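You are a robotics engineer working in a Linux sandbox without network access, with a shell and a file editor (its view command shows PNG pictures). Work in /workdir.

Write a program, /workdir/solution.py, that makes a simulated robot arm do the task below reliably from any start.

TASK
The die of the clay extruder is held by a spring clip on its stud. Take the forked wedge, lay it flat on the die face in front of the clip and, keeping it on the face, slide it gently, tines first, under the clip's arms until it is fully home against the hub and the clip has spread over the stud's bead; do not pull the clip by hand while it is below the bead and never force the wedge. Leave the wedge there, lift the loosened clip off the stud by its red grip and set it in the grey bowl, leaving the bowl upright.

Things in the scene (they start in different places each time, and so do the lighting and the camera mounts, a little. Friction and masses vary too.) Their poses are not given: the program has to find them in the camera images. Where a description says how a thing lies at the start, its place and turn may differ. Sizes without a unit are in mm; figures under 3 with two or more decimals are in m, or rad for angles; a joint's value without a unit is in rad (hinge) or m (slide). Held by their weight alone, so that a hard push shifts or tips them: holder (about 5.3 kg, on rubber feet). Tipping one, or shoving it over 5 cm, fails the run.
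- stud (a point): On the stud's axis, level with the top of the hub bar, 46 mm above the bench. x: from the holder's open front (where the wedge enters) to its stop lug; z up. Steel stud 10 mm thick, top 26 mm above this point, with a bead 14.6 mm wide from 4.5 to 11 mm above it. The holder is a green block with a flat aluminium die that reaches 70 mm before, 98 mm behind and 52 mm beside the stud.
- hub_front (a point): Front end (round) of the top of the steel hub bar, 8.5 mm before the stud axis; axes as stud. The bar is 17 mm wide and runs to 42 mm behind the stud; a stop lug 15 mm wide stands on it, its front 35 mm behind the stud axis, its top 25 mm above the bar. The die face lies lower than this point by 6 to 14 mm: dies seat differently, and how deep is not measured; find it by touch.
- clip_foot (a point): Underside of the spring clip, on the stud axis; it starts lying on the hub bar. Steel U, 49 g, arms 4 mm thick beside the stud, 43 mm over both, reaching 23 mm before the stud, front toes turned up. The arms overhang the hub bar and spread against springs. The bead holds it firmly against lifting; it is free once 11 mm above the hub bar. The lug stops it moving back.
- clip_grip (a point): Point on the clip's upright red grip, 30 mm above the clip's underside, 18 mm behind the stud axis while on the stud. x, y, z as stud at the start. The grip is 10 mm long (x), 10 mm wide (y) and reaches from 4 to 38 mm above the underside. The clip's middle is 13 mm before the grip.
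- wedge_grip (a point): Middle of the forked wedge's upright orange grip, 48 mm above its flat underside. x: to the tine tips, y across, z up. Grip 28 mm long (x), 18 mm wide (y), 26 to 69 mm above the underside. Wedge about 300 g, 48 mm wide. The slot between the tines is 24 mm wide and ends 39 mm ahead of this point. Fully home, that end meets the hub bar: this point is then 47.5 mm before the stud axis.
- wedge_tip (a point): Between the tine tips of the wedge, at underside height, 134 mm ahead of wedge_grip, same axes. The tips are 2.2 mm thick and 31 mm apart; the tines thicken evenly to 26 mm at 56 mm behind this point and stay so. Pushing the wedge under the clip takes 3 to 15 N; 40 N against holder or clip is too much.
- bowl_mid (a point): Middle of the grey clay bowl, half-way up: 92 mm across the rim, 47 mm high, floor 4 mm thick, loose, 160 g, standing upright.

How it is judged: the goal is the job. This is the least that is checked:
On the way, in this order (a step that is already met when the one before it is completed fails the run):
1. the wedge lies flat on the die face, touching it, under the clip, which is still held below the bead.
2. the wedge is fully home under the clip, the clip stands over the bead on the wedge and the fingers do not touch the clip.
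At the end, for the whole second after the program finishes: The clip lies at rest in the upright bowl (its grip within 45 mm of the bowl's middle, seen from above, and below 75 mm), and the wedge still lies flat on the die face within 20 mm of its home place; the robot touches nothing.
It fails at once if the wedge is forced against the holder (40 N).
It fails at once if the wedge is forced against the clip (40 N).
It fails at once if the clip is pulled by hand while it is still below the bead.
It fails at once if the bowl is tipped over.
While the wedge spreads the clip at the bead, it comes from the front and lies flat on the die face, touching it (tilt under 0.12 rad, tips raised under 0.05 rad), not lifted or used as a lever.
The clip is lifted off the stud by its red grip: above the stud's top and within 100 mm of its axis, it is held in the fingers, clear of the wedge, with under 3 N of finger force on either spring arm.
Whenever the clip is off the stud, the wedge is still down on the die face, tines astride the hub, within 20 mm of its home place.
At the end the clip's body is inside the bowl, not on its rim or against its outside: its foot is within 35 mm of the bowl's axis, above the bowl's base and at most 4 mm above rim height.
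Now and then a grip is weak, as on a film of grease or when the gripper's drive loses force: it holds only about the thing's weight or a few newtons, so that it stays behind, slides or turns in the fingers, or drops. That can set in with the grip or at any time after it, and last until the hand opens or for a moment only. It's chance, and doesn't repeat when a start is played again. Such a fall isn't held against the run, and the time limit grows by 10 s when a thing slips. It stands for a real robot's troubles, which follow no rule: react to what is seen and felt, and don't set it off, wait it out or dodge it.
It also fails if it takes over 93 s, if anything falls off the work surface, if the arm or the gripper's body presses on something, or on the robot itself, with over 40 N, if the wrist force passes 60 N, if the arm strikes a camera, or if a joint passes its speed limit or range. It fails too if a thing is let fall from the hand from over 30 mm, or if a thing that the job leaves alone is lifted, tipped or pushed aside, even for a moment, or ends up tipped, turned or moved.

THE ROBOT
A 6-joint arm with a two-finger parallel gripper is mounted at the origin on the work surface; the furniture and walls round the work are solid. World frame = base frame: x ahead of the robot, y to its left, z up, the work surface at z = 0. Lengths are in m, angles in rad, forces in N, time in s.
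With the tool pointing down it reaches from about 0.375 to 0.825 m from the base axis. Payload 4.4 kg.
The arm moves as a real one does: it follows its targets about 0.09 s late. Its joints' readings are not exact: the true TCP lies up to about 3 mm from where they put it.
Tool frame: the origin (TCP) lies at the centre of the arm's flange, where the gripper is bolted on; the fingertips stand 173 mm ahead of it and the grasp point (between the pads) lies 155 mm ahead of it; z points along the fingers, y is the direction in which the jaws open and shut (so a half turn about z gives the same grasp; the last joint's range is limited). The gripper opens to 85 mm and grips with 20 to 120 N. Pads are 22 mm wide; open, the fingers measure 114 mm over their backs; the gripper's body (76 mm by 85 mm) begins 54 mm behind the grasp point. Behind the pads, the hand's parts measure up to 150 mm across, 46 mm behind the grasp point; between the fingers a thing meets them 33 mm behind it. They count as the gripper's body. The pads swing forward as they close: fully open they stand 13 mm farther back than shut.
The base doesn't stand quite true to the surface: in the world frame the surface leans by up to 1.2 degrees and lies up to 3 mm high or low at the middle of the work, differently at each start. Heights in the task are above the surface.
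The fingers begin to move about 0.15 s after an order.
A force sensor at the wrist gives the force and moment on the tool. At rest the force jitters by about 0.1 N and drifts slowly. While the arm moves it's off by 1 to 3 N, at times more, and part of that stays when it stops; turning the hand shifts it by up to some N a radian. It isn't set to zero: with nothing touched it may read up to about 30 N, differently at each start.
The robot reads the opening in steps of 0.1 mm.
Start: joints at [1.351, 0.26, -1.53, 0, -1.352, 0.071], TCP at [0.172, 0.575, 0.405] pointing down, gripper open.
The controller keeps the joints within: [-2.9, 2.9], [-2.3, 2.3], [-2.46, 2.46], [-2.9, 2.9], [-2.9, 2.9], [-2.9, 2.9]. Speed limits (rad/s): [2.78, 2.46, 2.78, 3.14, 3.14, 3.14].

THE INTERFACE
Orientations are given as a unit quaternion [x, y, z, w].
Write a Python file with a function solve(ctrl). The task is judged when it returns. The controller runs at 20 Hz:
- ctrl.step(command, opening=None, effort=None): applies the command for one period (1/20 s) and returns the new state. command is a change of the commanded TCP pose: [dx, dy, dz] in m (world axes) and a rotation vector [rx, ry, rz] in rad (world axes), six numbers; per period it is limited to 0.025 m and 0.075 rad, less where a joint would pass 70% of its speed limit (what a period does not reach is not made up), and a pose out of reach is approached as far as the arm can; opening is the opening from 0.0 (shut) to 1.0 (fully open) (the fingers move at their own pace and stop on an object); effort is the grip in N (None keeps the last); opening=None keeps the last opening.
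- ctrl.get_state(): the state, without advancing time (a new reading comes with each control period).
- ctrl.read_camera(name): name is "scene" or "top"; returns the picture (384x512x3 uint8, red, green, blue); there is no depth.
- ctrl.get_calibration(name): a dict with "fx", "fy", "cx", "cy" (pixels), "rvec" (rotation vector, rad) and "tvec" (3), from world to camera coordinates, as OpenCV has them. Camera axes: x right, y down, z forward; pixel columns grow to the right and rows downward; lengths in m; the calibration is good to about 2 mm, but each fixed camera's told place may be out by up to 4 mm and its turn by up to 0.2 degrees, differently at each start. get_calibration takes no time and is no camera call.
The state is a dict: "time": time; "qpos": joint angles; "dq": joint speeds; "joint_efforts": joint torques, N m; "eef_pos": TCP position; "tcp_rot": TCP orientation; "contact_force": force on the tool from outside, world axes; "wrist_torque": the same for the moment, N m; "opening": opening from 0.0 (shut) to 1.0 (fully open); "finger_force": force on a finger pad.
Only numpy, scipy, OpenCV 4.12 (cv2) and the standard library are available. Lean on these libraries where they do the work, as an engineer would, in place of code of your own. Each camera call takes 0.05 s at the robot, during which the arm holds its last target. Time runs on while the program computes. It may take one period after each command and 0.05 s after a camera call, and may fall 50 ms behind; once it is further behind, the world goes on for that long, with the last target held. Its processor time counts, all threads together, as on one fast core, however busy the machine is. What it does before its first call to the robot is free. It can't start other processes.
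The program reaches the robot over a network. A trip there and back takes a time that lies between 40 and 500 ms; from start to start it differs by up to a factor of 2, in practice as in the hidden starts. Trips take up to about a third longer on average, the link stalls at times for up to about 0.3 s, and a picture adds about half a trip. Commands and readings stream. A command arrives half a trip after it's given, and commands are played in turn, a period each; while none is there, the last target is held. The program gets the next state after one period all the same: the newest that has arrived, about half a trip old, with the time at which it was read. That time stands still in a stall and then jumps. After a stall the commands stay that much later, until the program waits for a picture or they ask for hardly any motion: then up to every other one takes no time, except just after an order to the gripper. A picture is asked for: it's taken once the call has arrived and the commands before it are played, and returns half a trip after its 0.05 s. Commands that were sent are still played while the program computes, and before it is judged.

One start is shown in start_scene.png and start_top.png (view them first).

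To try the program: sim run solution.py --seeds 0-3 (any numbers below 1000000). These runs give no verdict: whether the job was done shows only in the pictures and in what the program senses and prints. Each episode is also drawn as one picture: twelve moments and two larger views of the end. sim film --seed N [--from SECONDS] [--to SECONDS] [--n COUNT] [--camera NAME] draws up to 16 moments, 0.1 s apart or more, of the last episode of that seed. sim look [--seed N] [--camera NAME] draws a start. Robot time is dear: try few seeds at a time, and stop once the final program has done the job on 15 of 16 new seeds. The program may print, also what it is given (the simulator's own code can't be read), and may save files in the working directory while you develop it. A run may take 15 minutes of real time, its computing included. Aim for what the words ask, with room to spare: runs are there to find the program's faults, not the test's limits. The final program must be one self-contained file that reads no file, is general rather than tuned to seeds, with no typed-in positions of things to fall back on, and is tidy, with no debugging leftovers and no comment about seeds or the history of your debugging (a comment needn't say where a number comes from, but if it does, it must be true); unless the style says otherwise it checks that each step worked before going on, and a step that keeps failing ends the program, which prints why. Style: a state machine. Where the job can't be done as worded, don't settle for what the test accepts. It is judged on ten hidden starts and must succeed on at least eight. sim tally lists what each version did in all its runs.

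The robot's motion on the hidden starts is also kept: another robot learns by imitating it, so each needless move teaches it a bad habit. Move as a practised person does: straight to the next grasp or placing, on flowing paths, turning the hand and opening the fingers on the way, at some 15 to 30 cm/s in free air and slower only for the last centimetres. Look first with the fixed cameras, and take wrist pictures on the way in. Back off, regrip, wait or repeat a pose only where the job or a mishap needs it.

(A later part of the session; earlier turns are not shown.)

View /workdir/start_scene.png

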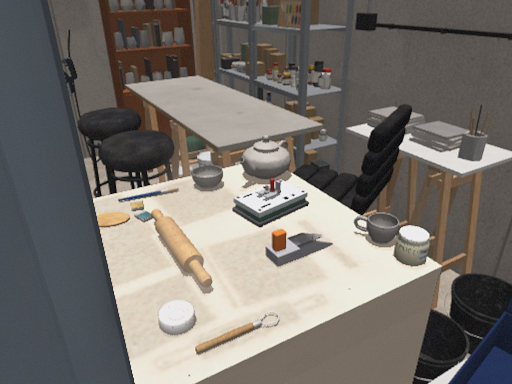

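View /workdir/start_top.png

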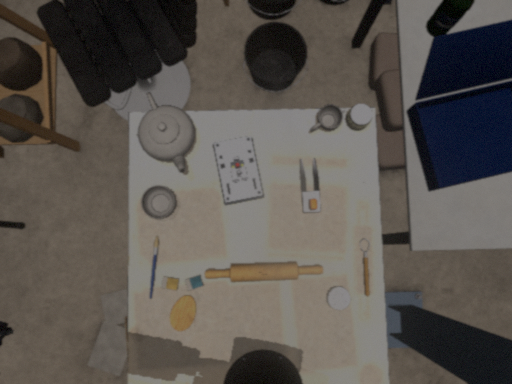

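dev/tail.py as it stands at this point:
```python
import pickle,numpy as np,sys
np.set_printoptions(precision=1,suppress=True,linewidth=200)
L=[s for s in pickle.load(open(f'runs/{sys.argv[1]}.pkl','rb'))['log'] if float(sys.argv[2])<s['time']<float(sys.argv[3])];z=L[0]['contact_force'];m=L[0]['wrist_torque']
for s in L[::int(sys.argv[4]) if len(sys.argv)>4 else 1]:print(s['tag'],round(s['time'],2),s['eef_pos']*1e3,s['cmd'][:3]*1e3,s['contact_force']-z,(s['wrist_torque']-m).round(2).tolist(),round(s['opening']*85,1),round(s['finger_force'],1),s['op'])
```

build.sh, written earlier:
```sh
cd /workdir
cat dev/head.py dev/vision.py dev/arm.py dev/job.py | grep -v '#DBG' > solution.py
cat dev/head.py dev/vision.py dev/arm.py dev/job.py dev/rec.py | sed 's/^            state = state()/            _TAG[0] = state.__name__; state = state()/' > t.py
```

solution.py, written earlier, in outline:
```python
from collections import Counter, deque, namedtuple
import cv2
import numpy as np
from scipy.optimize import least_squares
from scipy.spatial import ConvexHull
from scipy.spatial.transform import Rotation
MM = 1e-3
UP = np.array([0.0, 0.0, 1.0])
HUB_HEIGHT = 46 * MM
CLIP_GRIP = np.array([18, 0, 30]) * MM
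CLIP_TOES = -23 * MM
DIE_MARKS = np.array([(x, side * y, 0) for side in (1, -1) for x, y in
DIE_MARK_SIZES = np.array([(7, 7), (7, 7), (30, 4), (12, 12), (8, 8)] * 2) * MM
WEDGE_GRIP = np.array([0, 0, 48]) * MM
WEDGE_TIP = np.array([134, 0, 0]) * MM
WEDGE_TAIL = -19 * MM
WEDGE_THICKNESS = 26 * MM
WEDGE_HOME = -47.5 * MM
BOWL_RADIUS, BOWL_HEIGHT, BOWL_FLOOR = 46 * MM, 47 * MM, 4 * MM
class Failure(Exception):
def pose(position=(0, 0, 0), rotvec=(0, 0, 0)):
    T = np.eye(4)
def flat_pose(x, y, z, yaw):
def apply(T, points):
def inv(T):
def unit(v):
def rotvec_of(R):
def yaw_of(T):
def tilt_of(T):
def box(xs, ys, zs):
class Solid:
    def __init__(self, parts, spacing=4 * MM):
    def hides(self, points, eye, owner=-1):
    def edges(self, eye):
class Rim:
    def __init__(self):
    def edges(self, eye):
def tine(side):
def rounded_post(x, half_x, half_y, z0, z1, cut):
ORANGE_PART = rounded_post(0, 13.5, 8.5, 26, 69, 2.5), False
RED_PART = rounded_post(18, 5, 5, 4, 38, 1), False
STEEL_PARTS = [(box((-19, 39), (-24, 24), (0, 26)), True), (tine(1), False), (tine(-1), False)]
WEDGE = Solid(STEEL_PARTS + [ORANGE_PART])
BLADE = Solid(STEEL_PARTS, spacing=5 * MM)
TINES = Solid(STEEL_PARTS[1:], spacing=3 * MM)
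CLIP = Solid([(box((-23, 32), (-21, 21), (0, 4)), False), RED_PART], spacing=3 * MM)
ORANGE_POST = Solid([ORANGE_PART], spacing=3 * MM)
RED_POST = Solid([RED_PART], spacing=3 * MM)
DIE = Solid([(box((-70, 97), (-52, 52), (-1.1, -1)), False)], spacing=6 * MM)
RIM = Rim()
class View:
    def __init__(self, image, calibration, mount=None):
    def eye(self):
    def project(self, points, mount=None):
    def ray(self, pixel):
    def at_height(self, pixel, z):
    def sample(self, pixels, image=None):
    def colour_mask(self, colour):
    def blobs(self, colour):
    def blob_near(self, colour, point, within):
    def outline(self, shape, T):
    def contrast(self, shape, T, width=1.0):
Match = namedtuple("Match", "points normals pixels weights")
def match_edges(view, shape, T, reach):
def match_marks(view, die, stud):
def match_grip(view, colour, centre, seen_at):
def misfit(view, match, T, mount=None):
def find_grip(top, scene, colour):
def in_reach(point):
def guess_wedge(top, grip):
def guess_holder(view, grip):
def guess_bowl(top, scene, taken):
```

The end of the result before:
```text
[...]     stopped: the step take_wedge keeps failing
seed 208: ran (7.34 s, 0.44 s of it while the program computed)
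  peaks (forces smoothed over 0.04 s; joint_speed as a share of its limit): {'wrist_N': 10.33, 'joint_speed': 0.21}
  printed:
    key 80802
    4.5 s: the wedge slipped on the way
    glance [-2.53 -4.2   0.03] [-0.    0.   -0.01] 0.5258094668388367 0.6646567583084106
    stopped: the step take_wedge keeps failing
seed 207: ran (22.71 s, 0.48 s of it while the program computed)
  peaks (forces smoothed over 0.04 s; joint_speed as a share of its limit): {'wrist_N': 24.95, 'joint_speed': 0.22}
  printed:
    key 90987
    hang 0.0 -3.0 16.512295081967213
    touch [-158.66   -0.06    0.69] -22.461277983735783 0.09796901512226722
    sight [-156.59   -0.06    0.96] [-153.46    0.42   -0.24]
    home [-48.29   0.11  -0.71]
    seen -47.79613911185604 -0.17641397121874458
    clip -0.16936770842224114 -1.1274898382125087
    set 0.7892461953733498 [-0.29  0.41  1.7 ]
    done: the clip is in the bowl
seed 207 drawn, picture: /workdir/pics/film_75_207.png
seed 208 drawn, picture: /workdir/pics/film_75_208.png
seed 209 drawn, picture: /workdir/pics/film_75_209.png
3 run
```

```bash
cd /workdir && python3 dev/tail.py 39965 4.2 5.9; echo; python3 dev/tail.py 80802 3.8 4.9;python3 dev/plot.py 90987 3 22 /tmp/p.png
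```

View /workdir/pics/part_9_209.png

View /workdir/pics/part_10_208.png

View /tmp/p.png

```text
take_wedge 4.22 [494.5 337.7 209.9] [0. 0. 0.] [0. 0. 0.] [0.0, 0.0, 0.0] 17.7 23.6 None
carry_wedge 4.27 [494.5 337.7 209.9] [0.  0.  0.9] [ 0.5 -0.1 -0. ] [-0.07, 0.0, -0.03] 17.7 23.3 None
carry_wedge 4.32 [494.5 337.7 209.9] [0.  0.  2.1] [ 0.6 -0.2  0.1] [-0.08, 0.01, -0.03] 17.7 23.3 None
carry_wedge 4.37 [494.5 337.7 209.9] [0.  0.  3.7] [ 0.6 -0.2 -0.2] [-0.08, 0.0, -0.03] 17.7 23.3 None
carry_wedge 4.41 [494.5 337.7 209.9] [0.  0.  5.2] [ 0.4 -0.3  0. ] [-0.07, 0.01, -0.03] 17.7 23.3 None
carry_wedge 4.47 [494.5 337.7 210. ] [0.  0.  6.7] [ 0.3 -1.7 -9.7] [-0.19, -0.04, -0.06] 17.7 21.9 None
carry_wedge 4.52 [494.5 337.7 210.8] [0.  0.  8.2] [  1.4  -0.2 -11.9] [0.11, -0.14, -0.05] 17.7 21.7 None
carry_wedge 4.57 [493.4 336.9 213.2] [-0.  -0.   9.7] [  0.4  -0.8 -12.4] [0.03, -0.02, -0.05] 17.7 21.6 None
carry_wedge 4.62 [492.2 335.9 217.5] [-0.4 -1.3  9.2] [ -0.1  -0.6 -12.3] [0.01, -0.0, -0.06] 17.7 21.6 0.0
carry_wedge 4.67 [491.1 335.1 224. ] [-0.9 -3.1  7.5] [  0.7  -0.9 -14.3] [-0.08, -0.05, -0.09] 16.5 100.9 None
carry_wedge 4.72 [490.8 334.8 233.2] [-1.4 -4.8  6.2] [ -0.3  -1.3 -13.2] [-0.02, 0.03, -0.07] 16.5 108.3 None
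carry_wedge 4.77 [491.  334.9 244.2] [-2.  -6.9  5.1] [ -0.2  -0.2 -11.7] [0.02, -0.03, -0.06] 16.5 108.4 None
carry_wedge 4.82 [490.9 334.9 255.6] [-2.7 -9.1  3.8] [ -0.3   1.6 -11.3] [0.09, -0.02, -0.04] 16.5 108.4 None
carry_wedge 4.87 [491.  333.8 266.4] [ -3.  -10.3   2.2] [  0.3   0.2 -10.8] [0.08, -0.05, -0.05] 16.5 108.4 None
carry_wedge 4.92 [491.3 330.9 276.3] [ -3.  -10.5   0.9] [  0.9   0.6 -10.8] [0.18, -0.11, -0.04] 16.5 108.5 None
carry_wedge 4.97 [490.6 324.9 283.4] [ -3.  -10.6   0.3] [  2.1   0.1 -10.3] [0.15, -0.14, -0.04] 16.5 108.5 None
carry_wedge 5.01 [489.  317.6 287. ] [ -3.  -10.6   0.3] [  1.    0.3 -10.1] [0.09, -0.12, -0.03] 16.5 108.5 None
carry_wedge 5.07 [485.4 305.  289.2] [ -3.  -10.6   0.2] [  1.   -1.4 -11.2] [0.02, -0.11, -0.03] 16.5 108.5 None
carry_wedge 5.12 [481.6 293.3 289.4] [ -3.  -10.6   0.2] [ -0.3  -0.7 -10.5] [-0.04, -0.07, -0.04] 16.5 108.5 None
carry_wedge 5.16 [478.3 283.5 289.2] [ -3.  -10.6   0.2] [  1.   -0.5 -10.8] [-0.07, -0.06, -0.03] 16.5 108.4 None
carry_wedge 5.22 [473.9 270.4 288.8] [ -3.  -10.6   0.2] [-5.2 15.1 -7.3] [3.4, 0.8, 1.57] 16.5 112.0 None
carry_wedge 5.26 [470.7 262.  288.7] [ 3.3 10.7  1.6] [-15.1  28.5 -10.2] [6.53, 3.27, 2.68] 16.5 121.0 None
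carry_wedge 5.32 [466.9 250.1 288.8] [ 3.3 10.7  1.6] [ -0.3   2.2 -10.8] [0.15, -0.09, -0.02] 16.5 109.7 None
carry_wedge 5.37 [464.3 240.2 289.1] [ 3.3 10.7  1.6] [ -0.7  -4.4 -11.4] [-0.46, -0.09, -0.02] 16.5 109.6 None
carry_wedge 5.42 [463.5 237.1 290.8] [ 3.3 10.7  1.6] [ -1.3  -4.2 -11.6] [-0.45, 0.07, -0.02] 16.5 109.7 None
put_wedge_back 5.47 [465.  241.3 293.1] [0. 0. 0.] [ -0.3  -3.4 -10.6] [-0.32, -0.07, -0.03] 16.5 109.7 None
put_wedge_back 5.52 [468.  250.2 295.8] [0. 0. 0.] [ -3.9 -10.5 -15.2] [-1.96, 1.41, -1.3] 16.5 109.3 None
put_wedge_back 5.57 [471.8 261.1 297.4] [0. 0. 0.] [ -7.2   2.2 -10.7] [0.47, 1.99, -0.33] 16.5 110.3 None
put_wedge_back 5.62 [476.  270.  296.7] [0. 0. 0.] [ 2.5  1.7 -8.4] [0.16, -0.32, -0.02] 16.5 110.5 None
put_wedge_back 5.67 [478.1 274.  293.9] [0. 0. 0.] [ 1.9  1.5 -9.8] [0.14, -0.25, -0.02] 16.5 110.5 None
put_wedge_back 5.71 [478.3 274.4 290.7] [0. 0. 0.] [  0.1  -0.8 -12.3] [-0.15, -0.14, -0.02] 16.5 110.5 None

take_wedge 3.83 [423.3 232.6 213. ] [0. 0. 0.] [0. 0. 0.] [0.0, 0.0, 0.0] 42.6 0.0 None
take_wedge 3.88 [423.2 232.7 213. ] [0. 0. 0.] [-0.2  0.1 -0. ] [-0.01, 0.0, -0.01] 36.9 0.0 None
take_wedge 3.93 [423.2 232.7 213. ] [0. 0. 0.] [-0.1  0.   0.1] [-0.01, 0.0, -0.0] 28.3 0.0 None
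take_wedge 3.98 [423.3 232.7 213. ] [0. 0. 0.] [-0.5  2.3  3.1] [0.64, 0.05, -0.03] 20.8 1.9 None
take_wedge 4.03 [423.3 232.8 213.1] [0. 0. 0.] [0.9 1.4 9.7] [0.32, -0.27, 0.03] 17.7 23.6 None
carry_wedge 4.08 [423.3 232.7 213.1] [0.  0.  0.9] [ 0.3  0.7 10.3] [0.25, -0.06, 0.02] 17.7 23.6 None
carry_wedge 4.13 [423.3 232.7 213. ] [0.  0.  2.1] [ 0.2  1.  10.4] [0.26, -0.05, 0.02] 17.7 23.7 None
carry_wedge 4.18 [423.3 232.8 213.1] [0.  0.  3.6] [ 0.1  0.9 10.5] [0.27, -0.05, 0.03] 17.7 23.7 None
carry_wedge 4.23 [423.2 232.7 213. ] [0.  0.  5.1] [-0.1  0.1 -1.9] [0.03, 0.02, -0.0] 17.7 21.4 None
carry_wedge 4.28 [423.3 232.8 213.5] [0.  0.  6.6] [-0.3 -0.4 -2.2] [-0.02, 0.03, -0.01] 17.7 21.0 None
carry_wedge 4.33 [422.9 232.5 215. ] [0. 0. 8.] [ 0.3  0.7 -2. ] [0.13, -0.1, 0.0] 17.8 13.0 None
carry_wedge 4.38 [421.6 231.7 218. ] [-0.1 -0.1  9.1] [ 0.3  0.5 -2.4] [0.07, -0.04, -0.0] 17.8 11.2 0.0
carry_wedge 4.42 [420.5 230.9 221.8] [-1.1 -1.4  7.8] [-0.1  0.5 -2.3] [0.09, -0.05, 0.01] 17.8 9.9 None
carry_wedge 4.47 [419.3 230.2 228.2] [-2.3 -2.8  6.4] [ 0.5 -0.6 -1.8] [0.07, -0.02, 0.0] 17.8 8.0 None
carry_wedge 4.53 [418.7 229.8 238.2] [-3.5 -4.4  5.4] [-0.8 -0.8 -0.8] [-0.07, 0.02, -0.01] 17.8 5.5 None
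put_wedge_back 4.58 [418.5 229.7 247.8] [0. 0. 0.] [-0.8 -1.1  0.5] [0.0, -0.01, -0.0] 16.4 0.0 None
put_wedge_back 4.63 [417.8 229.3 257.1] [0. 0. 0.] [-0.9 -1.4 -0.3] [-0.01, 0.01, 0.0] 8.5 0.0 None
put_wedge_back 4.68 [417.4 228.8 266.2] [0. 0. 0.] [-0.2 -0.3 -0.1] [-0.01, 0.02, -0.0] 1.0 0.0 None
put_wedge_back 4.73 [417.4 228.4 273. ] [0. 0. 0.] [-0.3 -0.4  1.7] [-0.0, 0.0, 0.0] 0.0 0.0 None
put_wedge_back 4.78 [417.4 228.  276.5] [0. 0. 0.] [-0.  -0.   1.1] [-0.0, -0.0, -0.0] 0.0 0.0 None
put_wedge_back 4.83 [417.2 227.4 276.8] [0. 0. 0.] [ 0.1 -0.2  0. ] [-0.0, 0.01, -0.01] 0.0 0.0 None
put_wedge_back 4.88 [416.9 226.7 275.4] [0. 0. 0.] [-0.1 -0.7  0.2] [-0.01, 0.02, 0.0] 0.0 0.0 0.5176470588235293
```

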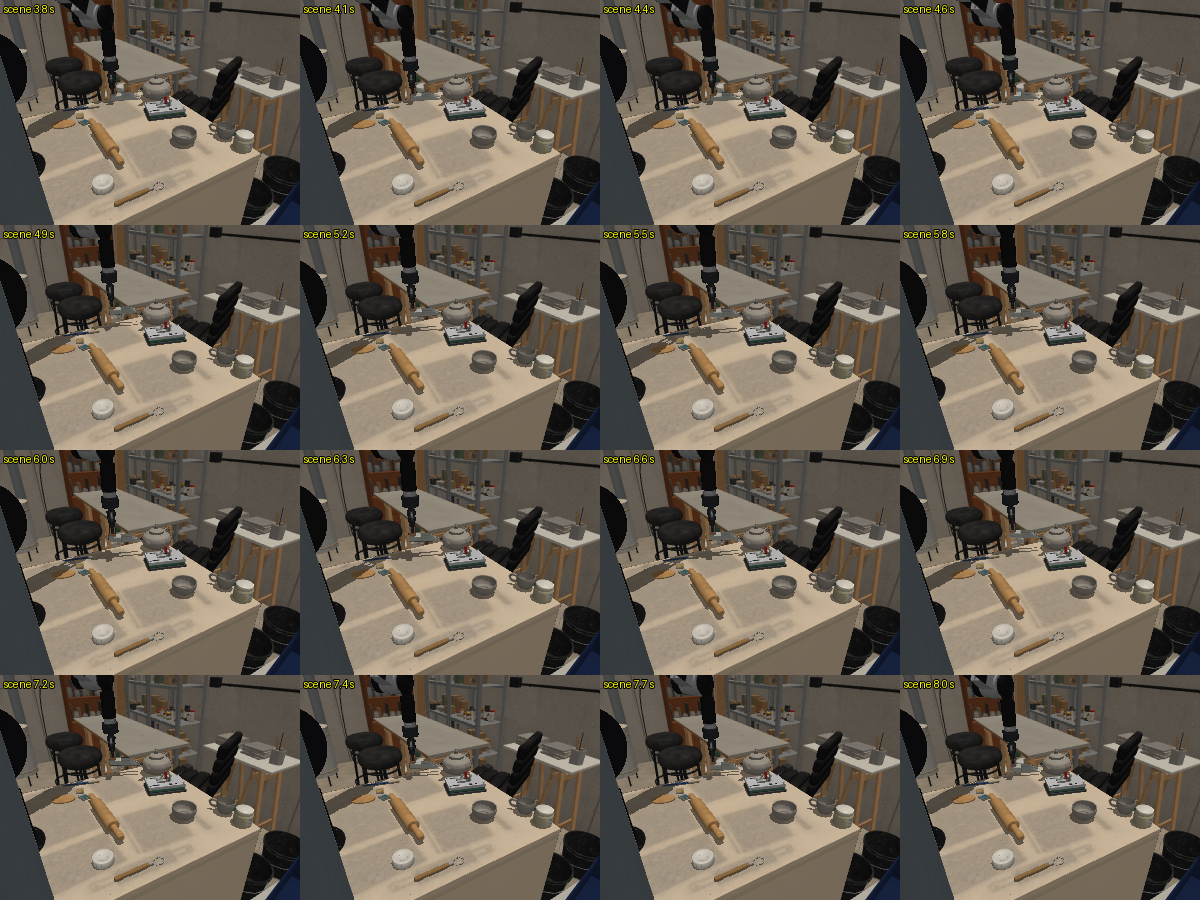

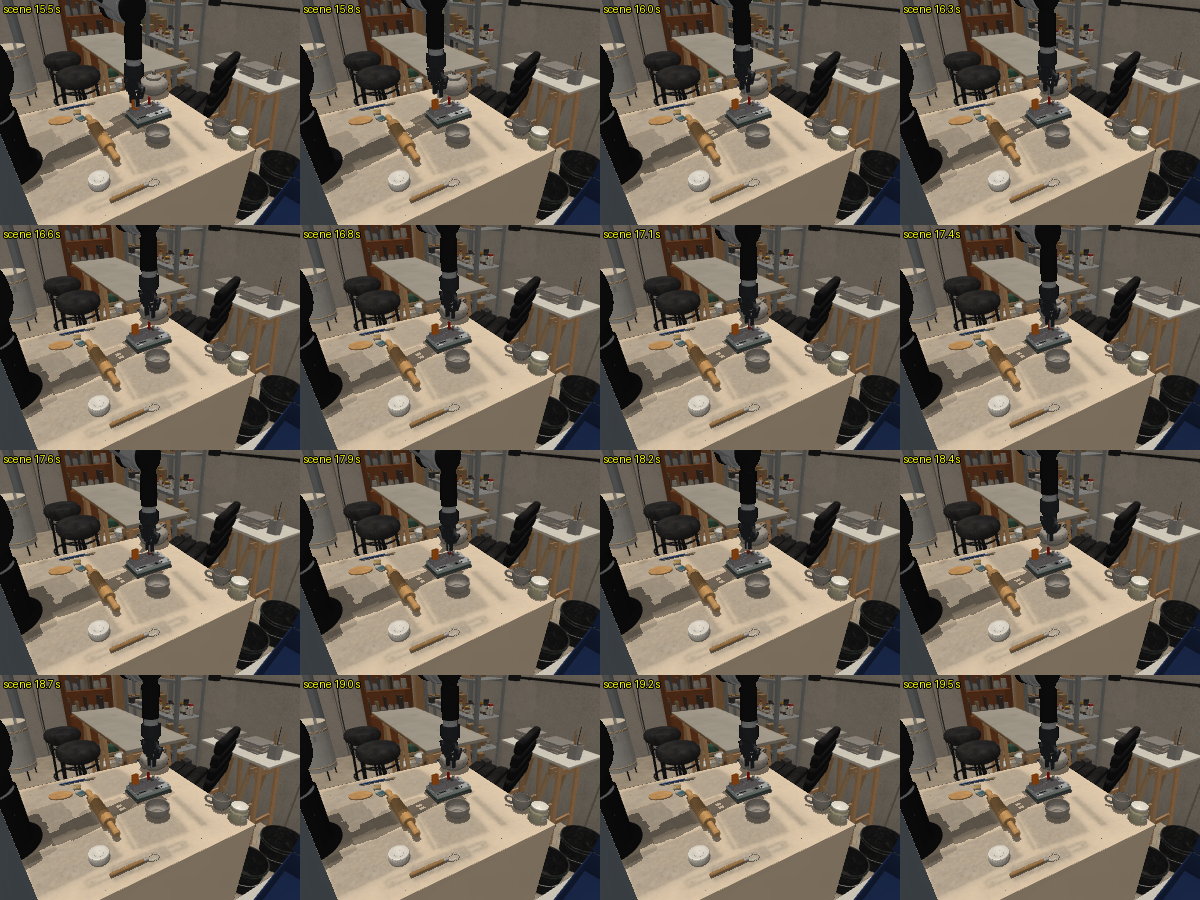

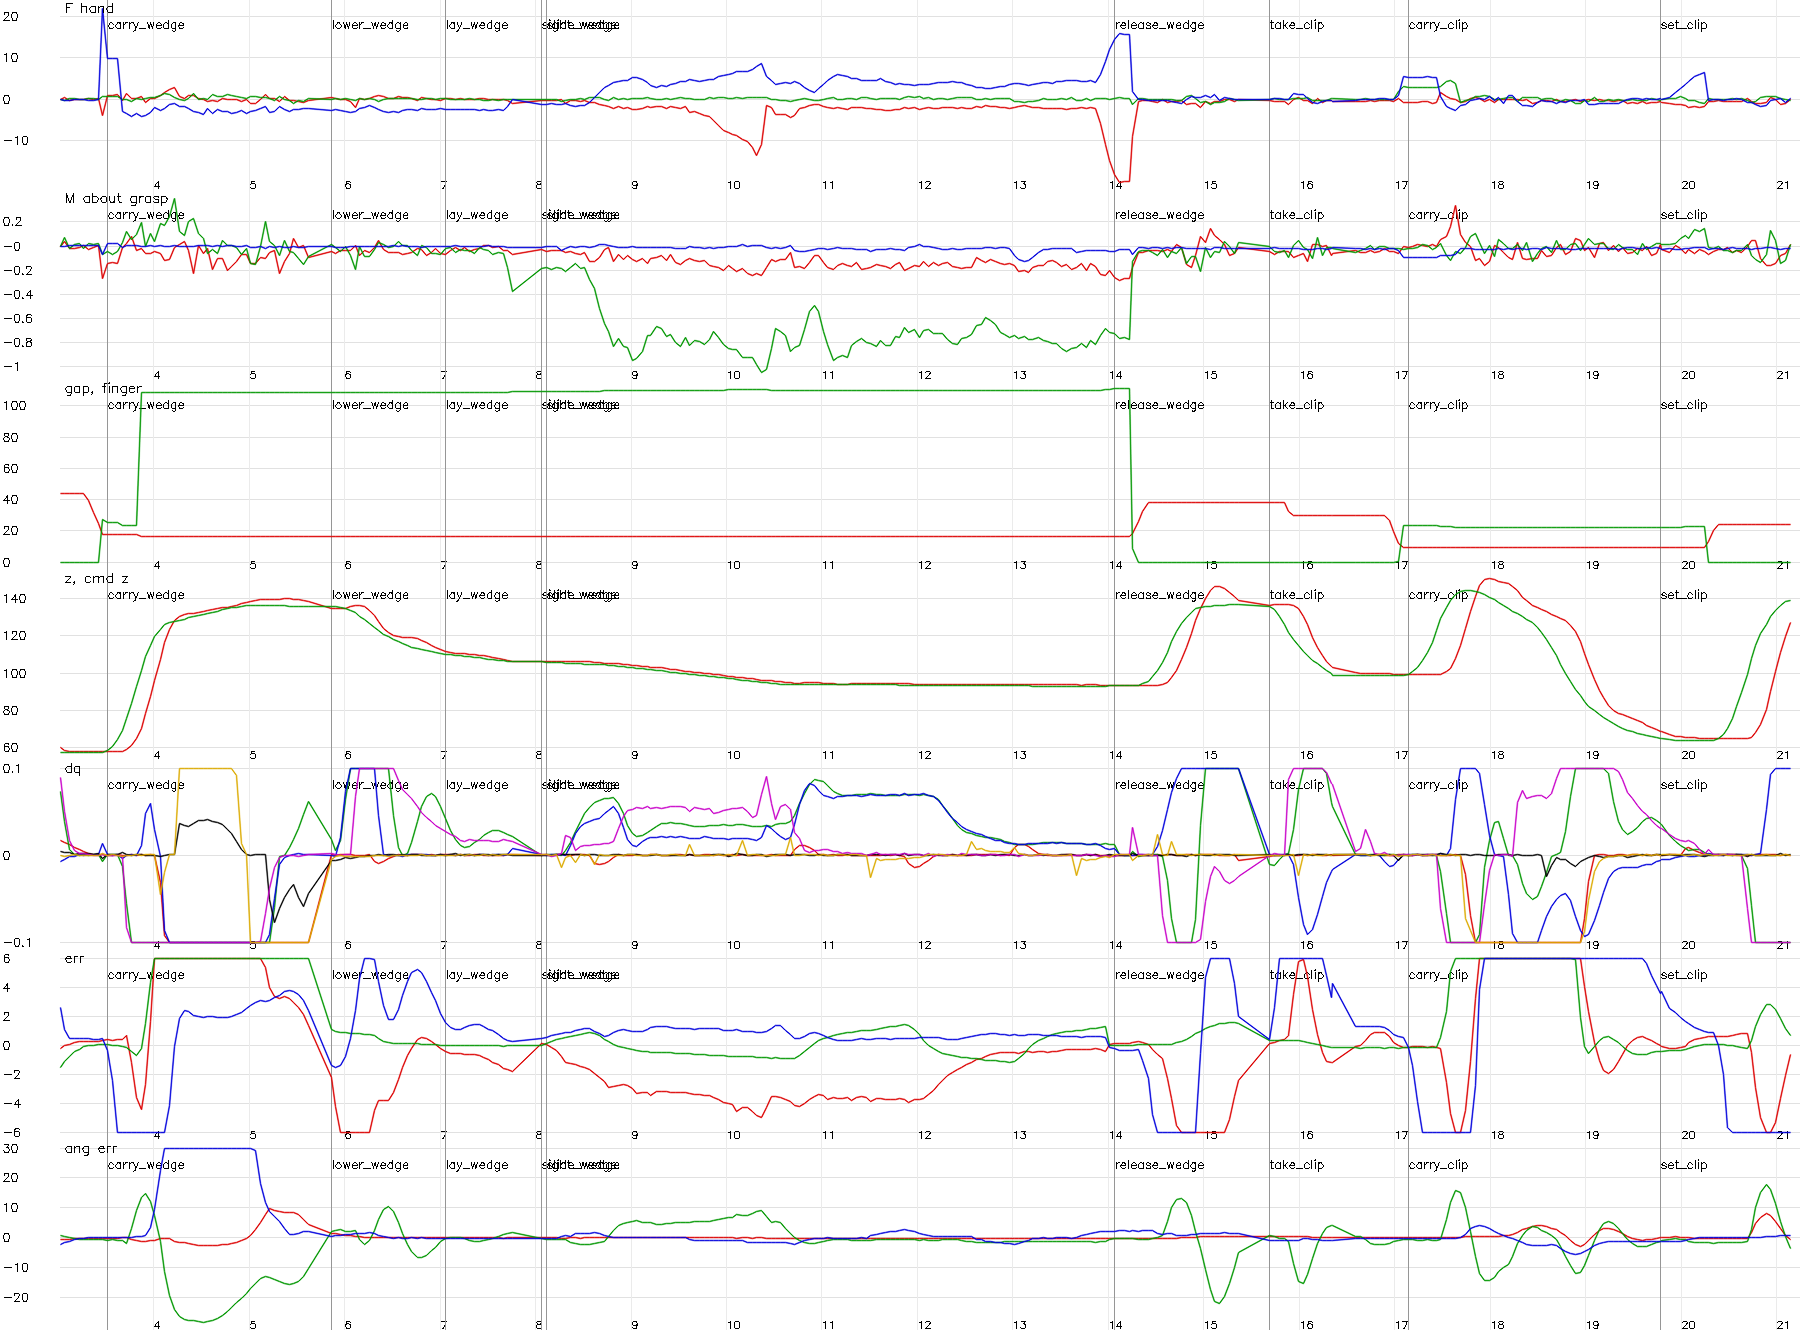

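```bash
cd /workdir && python3 dev/tail.py 90987 13.5 14.4; sh dev/build.sh; sim run t.py --seeds 208,205 2>&1 | tail -40; python3 - <<'E'
import pickle,cv2,numpy as np,glob,sys
sys.path.insert(0,'.')
import solution as S
ims=[]
for f in sorted(glob.glob('runs/*.pkl')):
    d=pickle.load(open(f,'rb'))
    top,scene=[S.View(p[3],d['cal'][p[0]]) for p in d['pics'][:2]]
    l=S.survey(top,scene)
    print(f,'wedge',(l.wedge[:2,3]*1e3).round(),round(S.yaw_of(l.wedge),2),'tips',(S.apply(l.wedge,S.WEDGE_TIP)[:2]*1e3).round(),'stud',(l.stud[:2,3]*1e3).round(),round(S.yaw_of(l.stud),2),'bowl',(l.bowl[:2,3]*1e3).round(),'in lane',((S.inv(l.die)@l.wedge)[:2,3]*1e3).round())
    if '39965' in f:
        a=cv2.resize(d['pics'][0][3][80:330,110:400,::-1],None,fx=3.5,fy=3.5,interpolation=cv2.INTER_CUBIC);b=cv2.resize(d['pics'][1][3][90:340,150:420,::-1],None,fx=3.5,fy=3.5,interpolation=cv2.INTER_CUBIC)
        cv2.imwrite('/tmp/a.png',np.hstack([a,b]))
E
```

View /tmp/a.png

```text
slide_wedge 13.51 [450.3 -17.6 248.6] [ 0.2 -0.1 -0. ] [0. 0. 0.] [0.0, 0.0, 0.0] 16.5 109.9 None
slide_wedge 13.57 [450.6 -17.6 248.6] [ 0.2 -0.  -0. ] [-0.1 -0.1  0.1] [0.0, -0.01, -0.0] 16.5 109.9 None
slide_wedge 13.62 [450.9 -17.6 248.6] [ 0.2 -0.   0. ] [0.1 0.2 0.3] [0.01, -0.01, 0.0] 16.5 109.9 None
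slide_wedge 13.67 [451.1 -17.6 248.6] [ 0.2 -0.   0. ] [ 0.1 -0.4  0.1] [-0.06, -0.01, -0.03] 16.5 109.9 None
slide_wedge 13.72 [451.3 -17.6 248.6] [ 0.2 -0.   0. ] [ 0.3 -0.4 -0.1] [-0.03, -0.0, -0.02] 16.5 109.9 None
slide_wedge 13.77 [451.6 -17.5 248.6] [ 0.2 -0.  -0. ] [ 0.   0.1 -0. ] [-0.02, 0.0, -0.01] 16.5 109.9 None
slide_wedge 13.82 [451.8 -17.5 248.6] [ 0.2 -0.  -0. ] [ 0.4 -0.3  0.2] [-0.02, 0.0, -0.01] 16.5 109.9 None
slide_wedge 13.87 [452.1 -17.5 248.6] [ 0.2 -0.   0. ] [ 0.2 -0.1 -0.1] [-0.0, 0.01, -0.01] 16.5 109.9 None
slide_wedge 13.92 [452.3 -17.5 248.6] [ 0.2 -0.  -0. ] [-3.5 -0.2  1.9] [-0.1, 0.66, -0.01] 16.5 109.9 None
slide_wedge 13.97 [452.4 -17.5 248.5] [ 0.2 -0.   0. ] [-8.5 -0.5  5.1] [-0.15, 1.5, 0.0] 16.5 110.4 None
slide_wedge 14.02 [452.5 -17.5 248.4] [-0.5  1.2  0.5] [-12.2  -1.    8.1] [-0.17, 2.07, 0.0] 16.5 110.9 None
release_wedge 14.07 [452.6 -17.5 248.2] [0. 0. 0.] [-15.6  -0.8  10.6] [-0.21, 2.6, 0.01] 16.5 111.3 0.44705882352941173
release_wedge 14.12 [452.6 -17.5 248.1] [0. 0. 0.] [-17.3  -0.7  12.3] [-0.21, 2.82, 0.03] 16.5 111.5 None
release_wedge 14.17 [452.6 -17.5 248.1] [0. 0. 0.] [-17.1  -0.9  11.9] [-0.22, 2.8, 0.02] 16.5 111.5 None
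release_wedge 14.22 [452.6 -17.5 248.1] [0. 0. 0.] [-17.2  -0.9  12. ] [-0.22, 2.8, 0.02] 16.5 111.5 None
release_wedge 14.26 [452.7 -17.5 248.1] [0. 0. 0.] [-6.8 -1.7 -2.1] [-0.3, 1.77, -0.02] 18.0 8.8 None
release_wedge 14.32 [452.8 -17.5 248.2] [0. 0. 0.] [ 1.7  0.1 -4.3] [0.1, 0.53, 0.01] 26.1 0.0 None
release_wedge 14.36 [452.7 -17.5 248.2] [ 0.1 -0.   0.7] [ 1.8  0.1 -4.4] [0.09, 0.53, 0.01] 32.3 0.0 None
seed 208: ran (24.08 s, 0.45 s of it while the program computed)
  peaks (forces smoothed over 0.04 s; joint_speed as a share of its limit): {'wrist_N': 20.8, 'joint_speed': 0.23}
  printed:
    key 80802
    hang 0.0 -3.0 16.512295081967213
    touch [-166.      0.04   -0.04] -33.0 0.022
    sight [-165.06    0.05   -1.39] [-164.42    0.31   -0.  ]
    home [-48.48  -0.3   -0.89]
    seen -47.9389127218508 -0.40832609896873306
    clip 0.46075172726900426 -0.7851736273421922
    set -2.722891052733739 [-0.94 -0.38  1.47]
    done: the clip is in the bowl
seed 205: ran (23.57 s, 0.41 s of it while the program computed)
  peaks (forces smoothed over 0.04 s; joint_speed as a share of its limit): {'wrist_N': 17.27, 'joint_speed': 0.23}
  printed:
    key 07469
    hang 0.0 -3.0 16.512295081967213
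    touch [-163.38    0.35   -1.01] -30.50000000000003 0.022
    sight [-162.73    0.42   -1.87] [-161.16    1.82   -0.  ]
    home [-48.28  -1.51  -1.79]
    seen -47.61552064815583 -0.07051912919875392
    clip 0.8003098452178392 -1.4909737966882637
    set -1.182823998068863 [-0.38 -0.79  1.82]
    done: the clip is in the bowl
seed 205 drawn, picture: /workdir/pics/film_77_205.png
seed 208 drawn, picture: /workdir/pics/film_77_208.png
2 run
runs/04669.pkl wedge [394. 169.] -0.16 tips [526. 148.] stud [633.   1.] -0.25 bowl [437. -95.] in lane [-273.  104.]
runs/07469.pkl wedge [372. 201.] -0.14 tips [505. 182.] stud [522.  37.] -0.19 bowl [ 461. -187.] in lane [-178.  133.]
runs/08561.pkl wedge [ 450. -271.] -0.18 tips [ 582. -294.] stud [ 555. -120.] 0.05 bowl [408. 265.] in lane [-113. -145.]
runs/11900.pkl wedge [420. 256.] -0.01 tips [554. 255.] stud [517.   7.] 0.17 bowl [ 437. -176.] in lane [-53. 262.]
runs/13299.pkl wedge [ 411. -152.] 0.45 tips [532. -94.] stud [596.  -3.] -0.28 bowl [502. 146.] in lane [-137. -195.]
runs/13327.pkl wedge [406. 143.] -0.21 tips [537. 114.] stud [530. -68.] 0.06 bowl [ 420. -203.] in lane [-112.  218.]
runs/29759.pkl wedge [ 445. -204.] 0.17 tips [ 577. -181.] stud [599.  80.] -0.25 bowl [451. 222.] in lane [ -80. -313.]
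runs/35546.pkl wedge [ 390. -204.] -0.52 tips [ 507. -271.] stud [601.   9.] 0.17 bowl [544. 140.] in lane [-242. -175.]
runs/35949.pkl wedge [407. 302.] -0.29 tips [535. 263.] stud [520.  68.] 0.27 bowl [ 440. -134.] in lane [-47. 255.]
runs/39965.pkl wedge [493. 338.] -0.41 tips [616. 285.] stud [622.  80.] -0.29 bowl [ 575. -149.] in lane [-199.  210.]
runs/42875.pkl wedge [ 397. -215.] 0.69 tips [ 500. -130.] stud [529.  21.] -0.3 bowl [472. 238.] in lane [ -57. -265.]
runs/44549.pkl wedge [430. 293.] -0.03 tips [564. 289.] stud [536.  59.] -0.16 bowl [ 477. -272.] in lane [-142.  213.]
runs/45823.pkl wedge [444. 139.] -0.22 tips [575. 110.] stud [610. -22.] -0.28 bowl [ 419. -106.] in lane [-203.  110.]
runs/50261.pkl wedge [398. 173.] 0.06 tips [532. 181.] stud [614. -48.] -0.13 bowl [ 582. -245.] in lane [-243.  190.]
runs/55156.pkl wedge [ 408. -215.] 0.53 tips [ 523. -147.] stud [506.  33.] -0.12 bowl [371. 206.] in lane [ -67. -259.]
runs/58051.pkl wedge [ 447. -198.] 0.53 tips [ 563. -130.] stud [573.  62.] -0.22 bowl [446. 246.] in lane [ -65. -282.]
runs/63001.pkl wedge [373. 206.] -0.32 tips [500. 164.] stud [ 545. -109.] 0.21 bowl [ 409. -219.] in lane [-103.  345.]
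runs/80802.pkl wedge [422. 235.] -0.17 tips [554. 212.] stud [540.  45.] 0.03 bowl [ 498. -117.] in lane [-113.  192.]
runs/90080.pkl wedge [ 419. -177.] -0.16 tips [ 551. -198.] stud [584. -26.] 0.01 bowl [437. 184.] in lane [-165. -150.]
runs/90987.pkl wedge [406. 258.] 0.52 tips [523. 325.] stud [494. -14.] 0.05 bowl [ 438. -206.] in lane [-75. 275.]
runs/91814.pkl wedge [368. 237.] -0.35 tips [493. 191.] stud [589.  61.] -0.07 bowl [ 544. -204.] in lane [-233.  159.]
```

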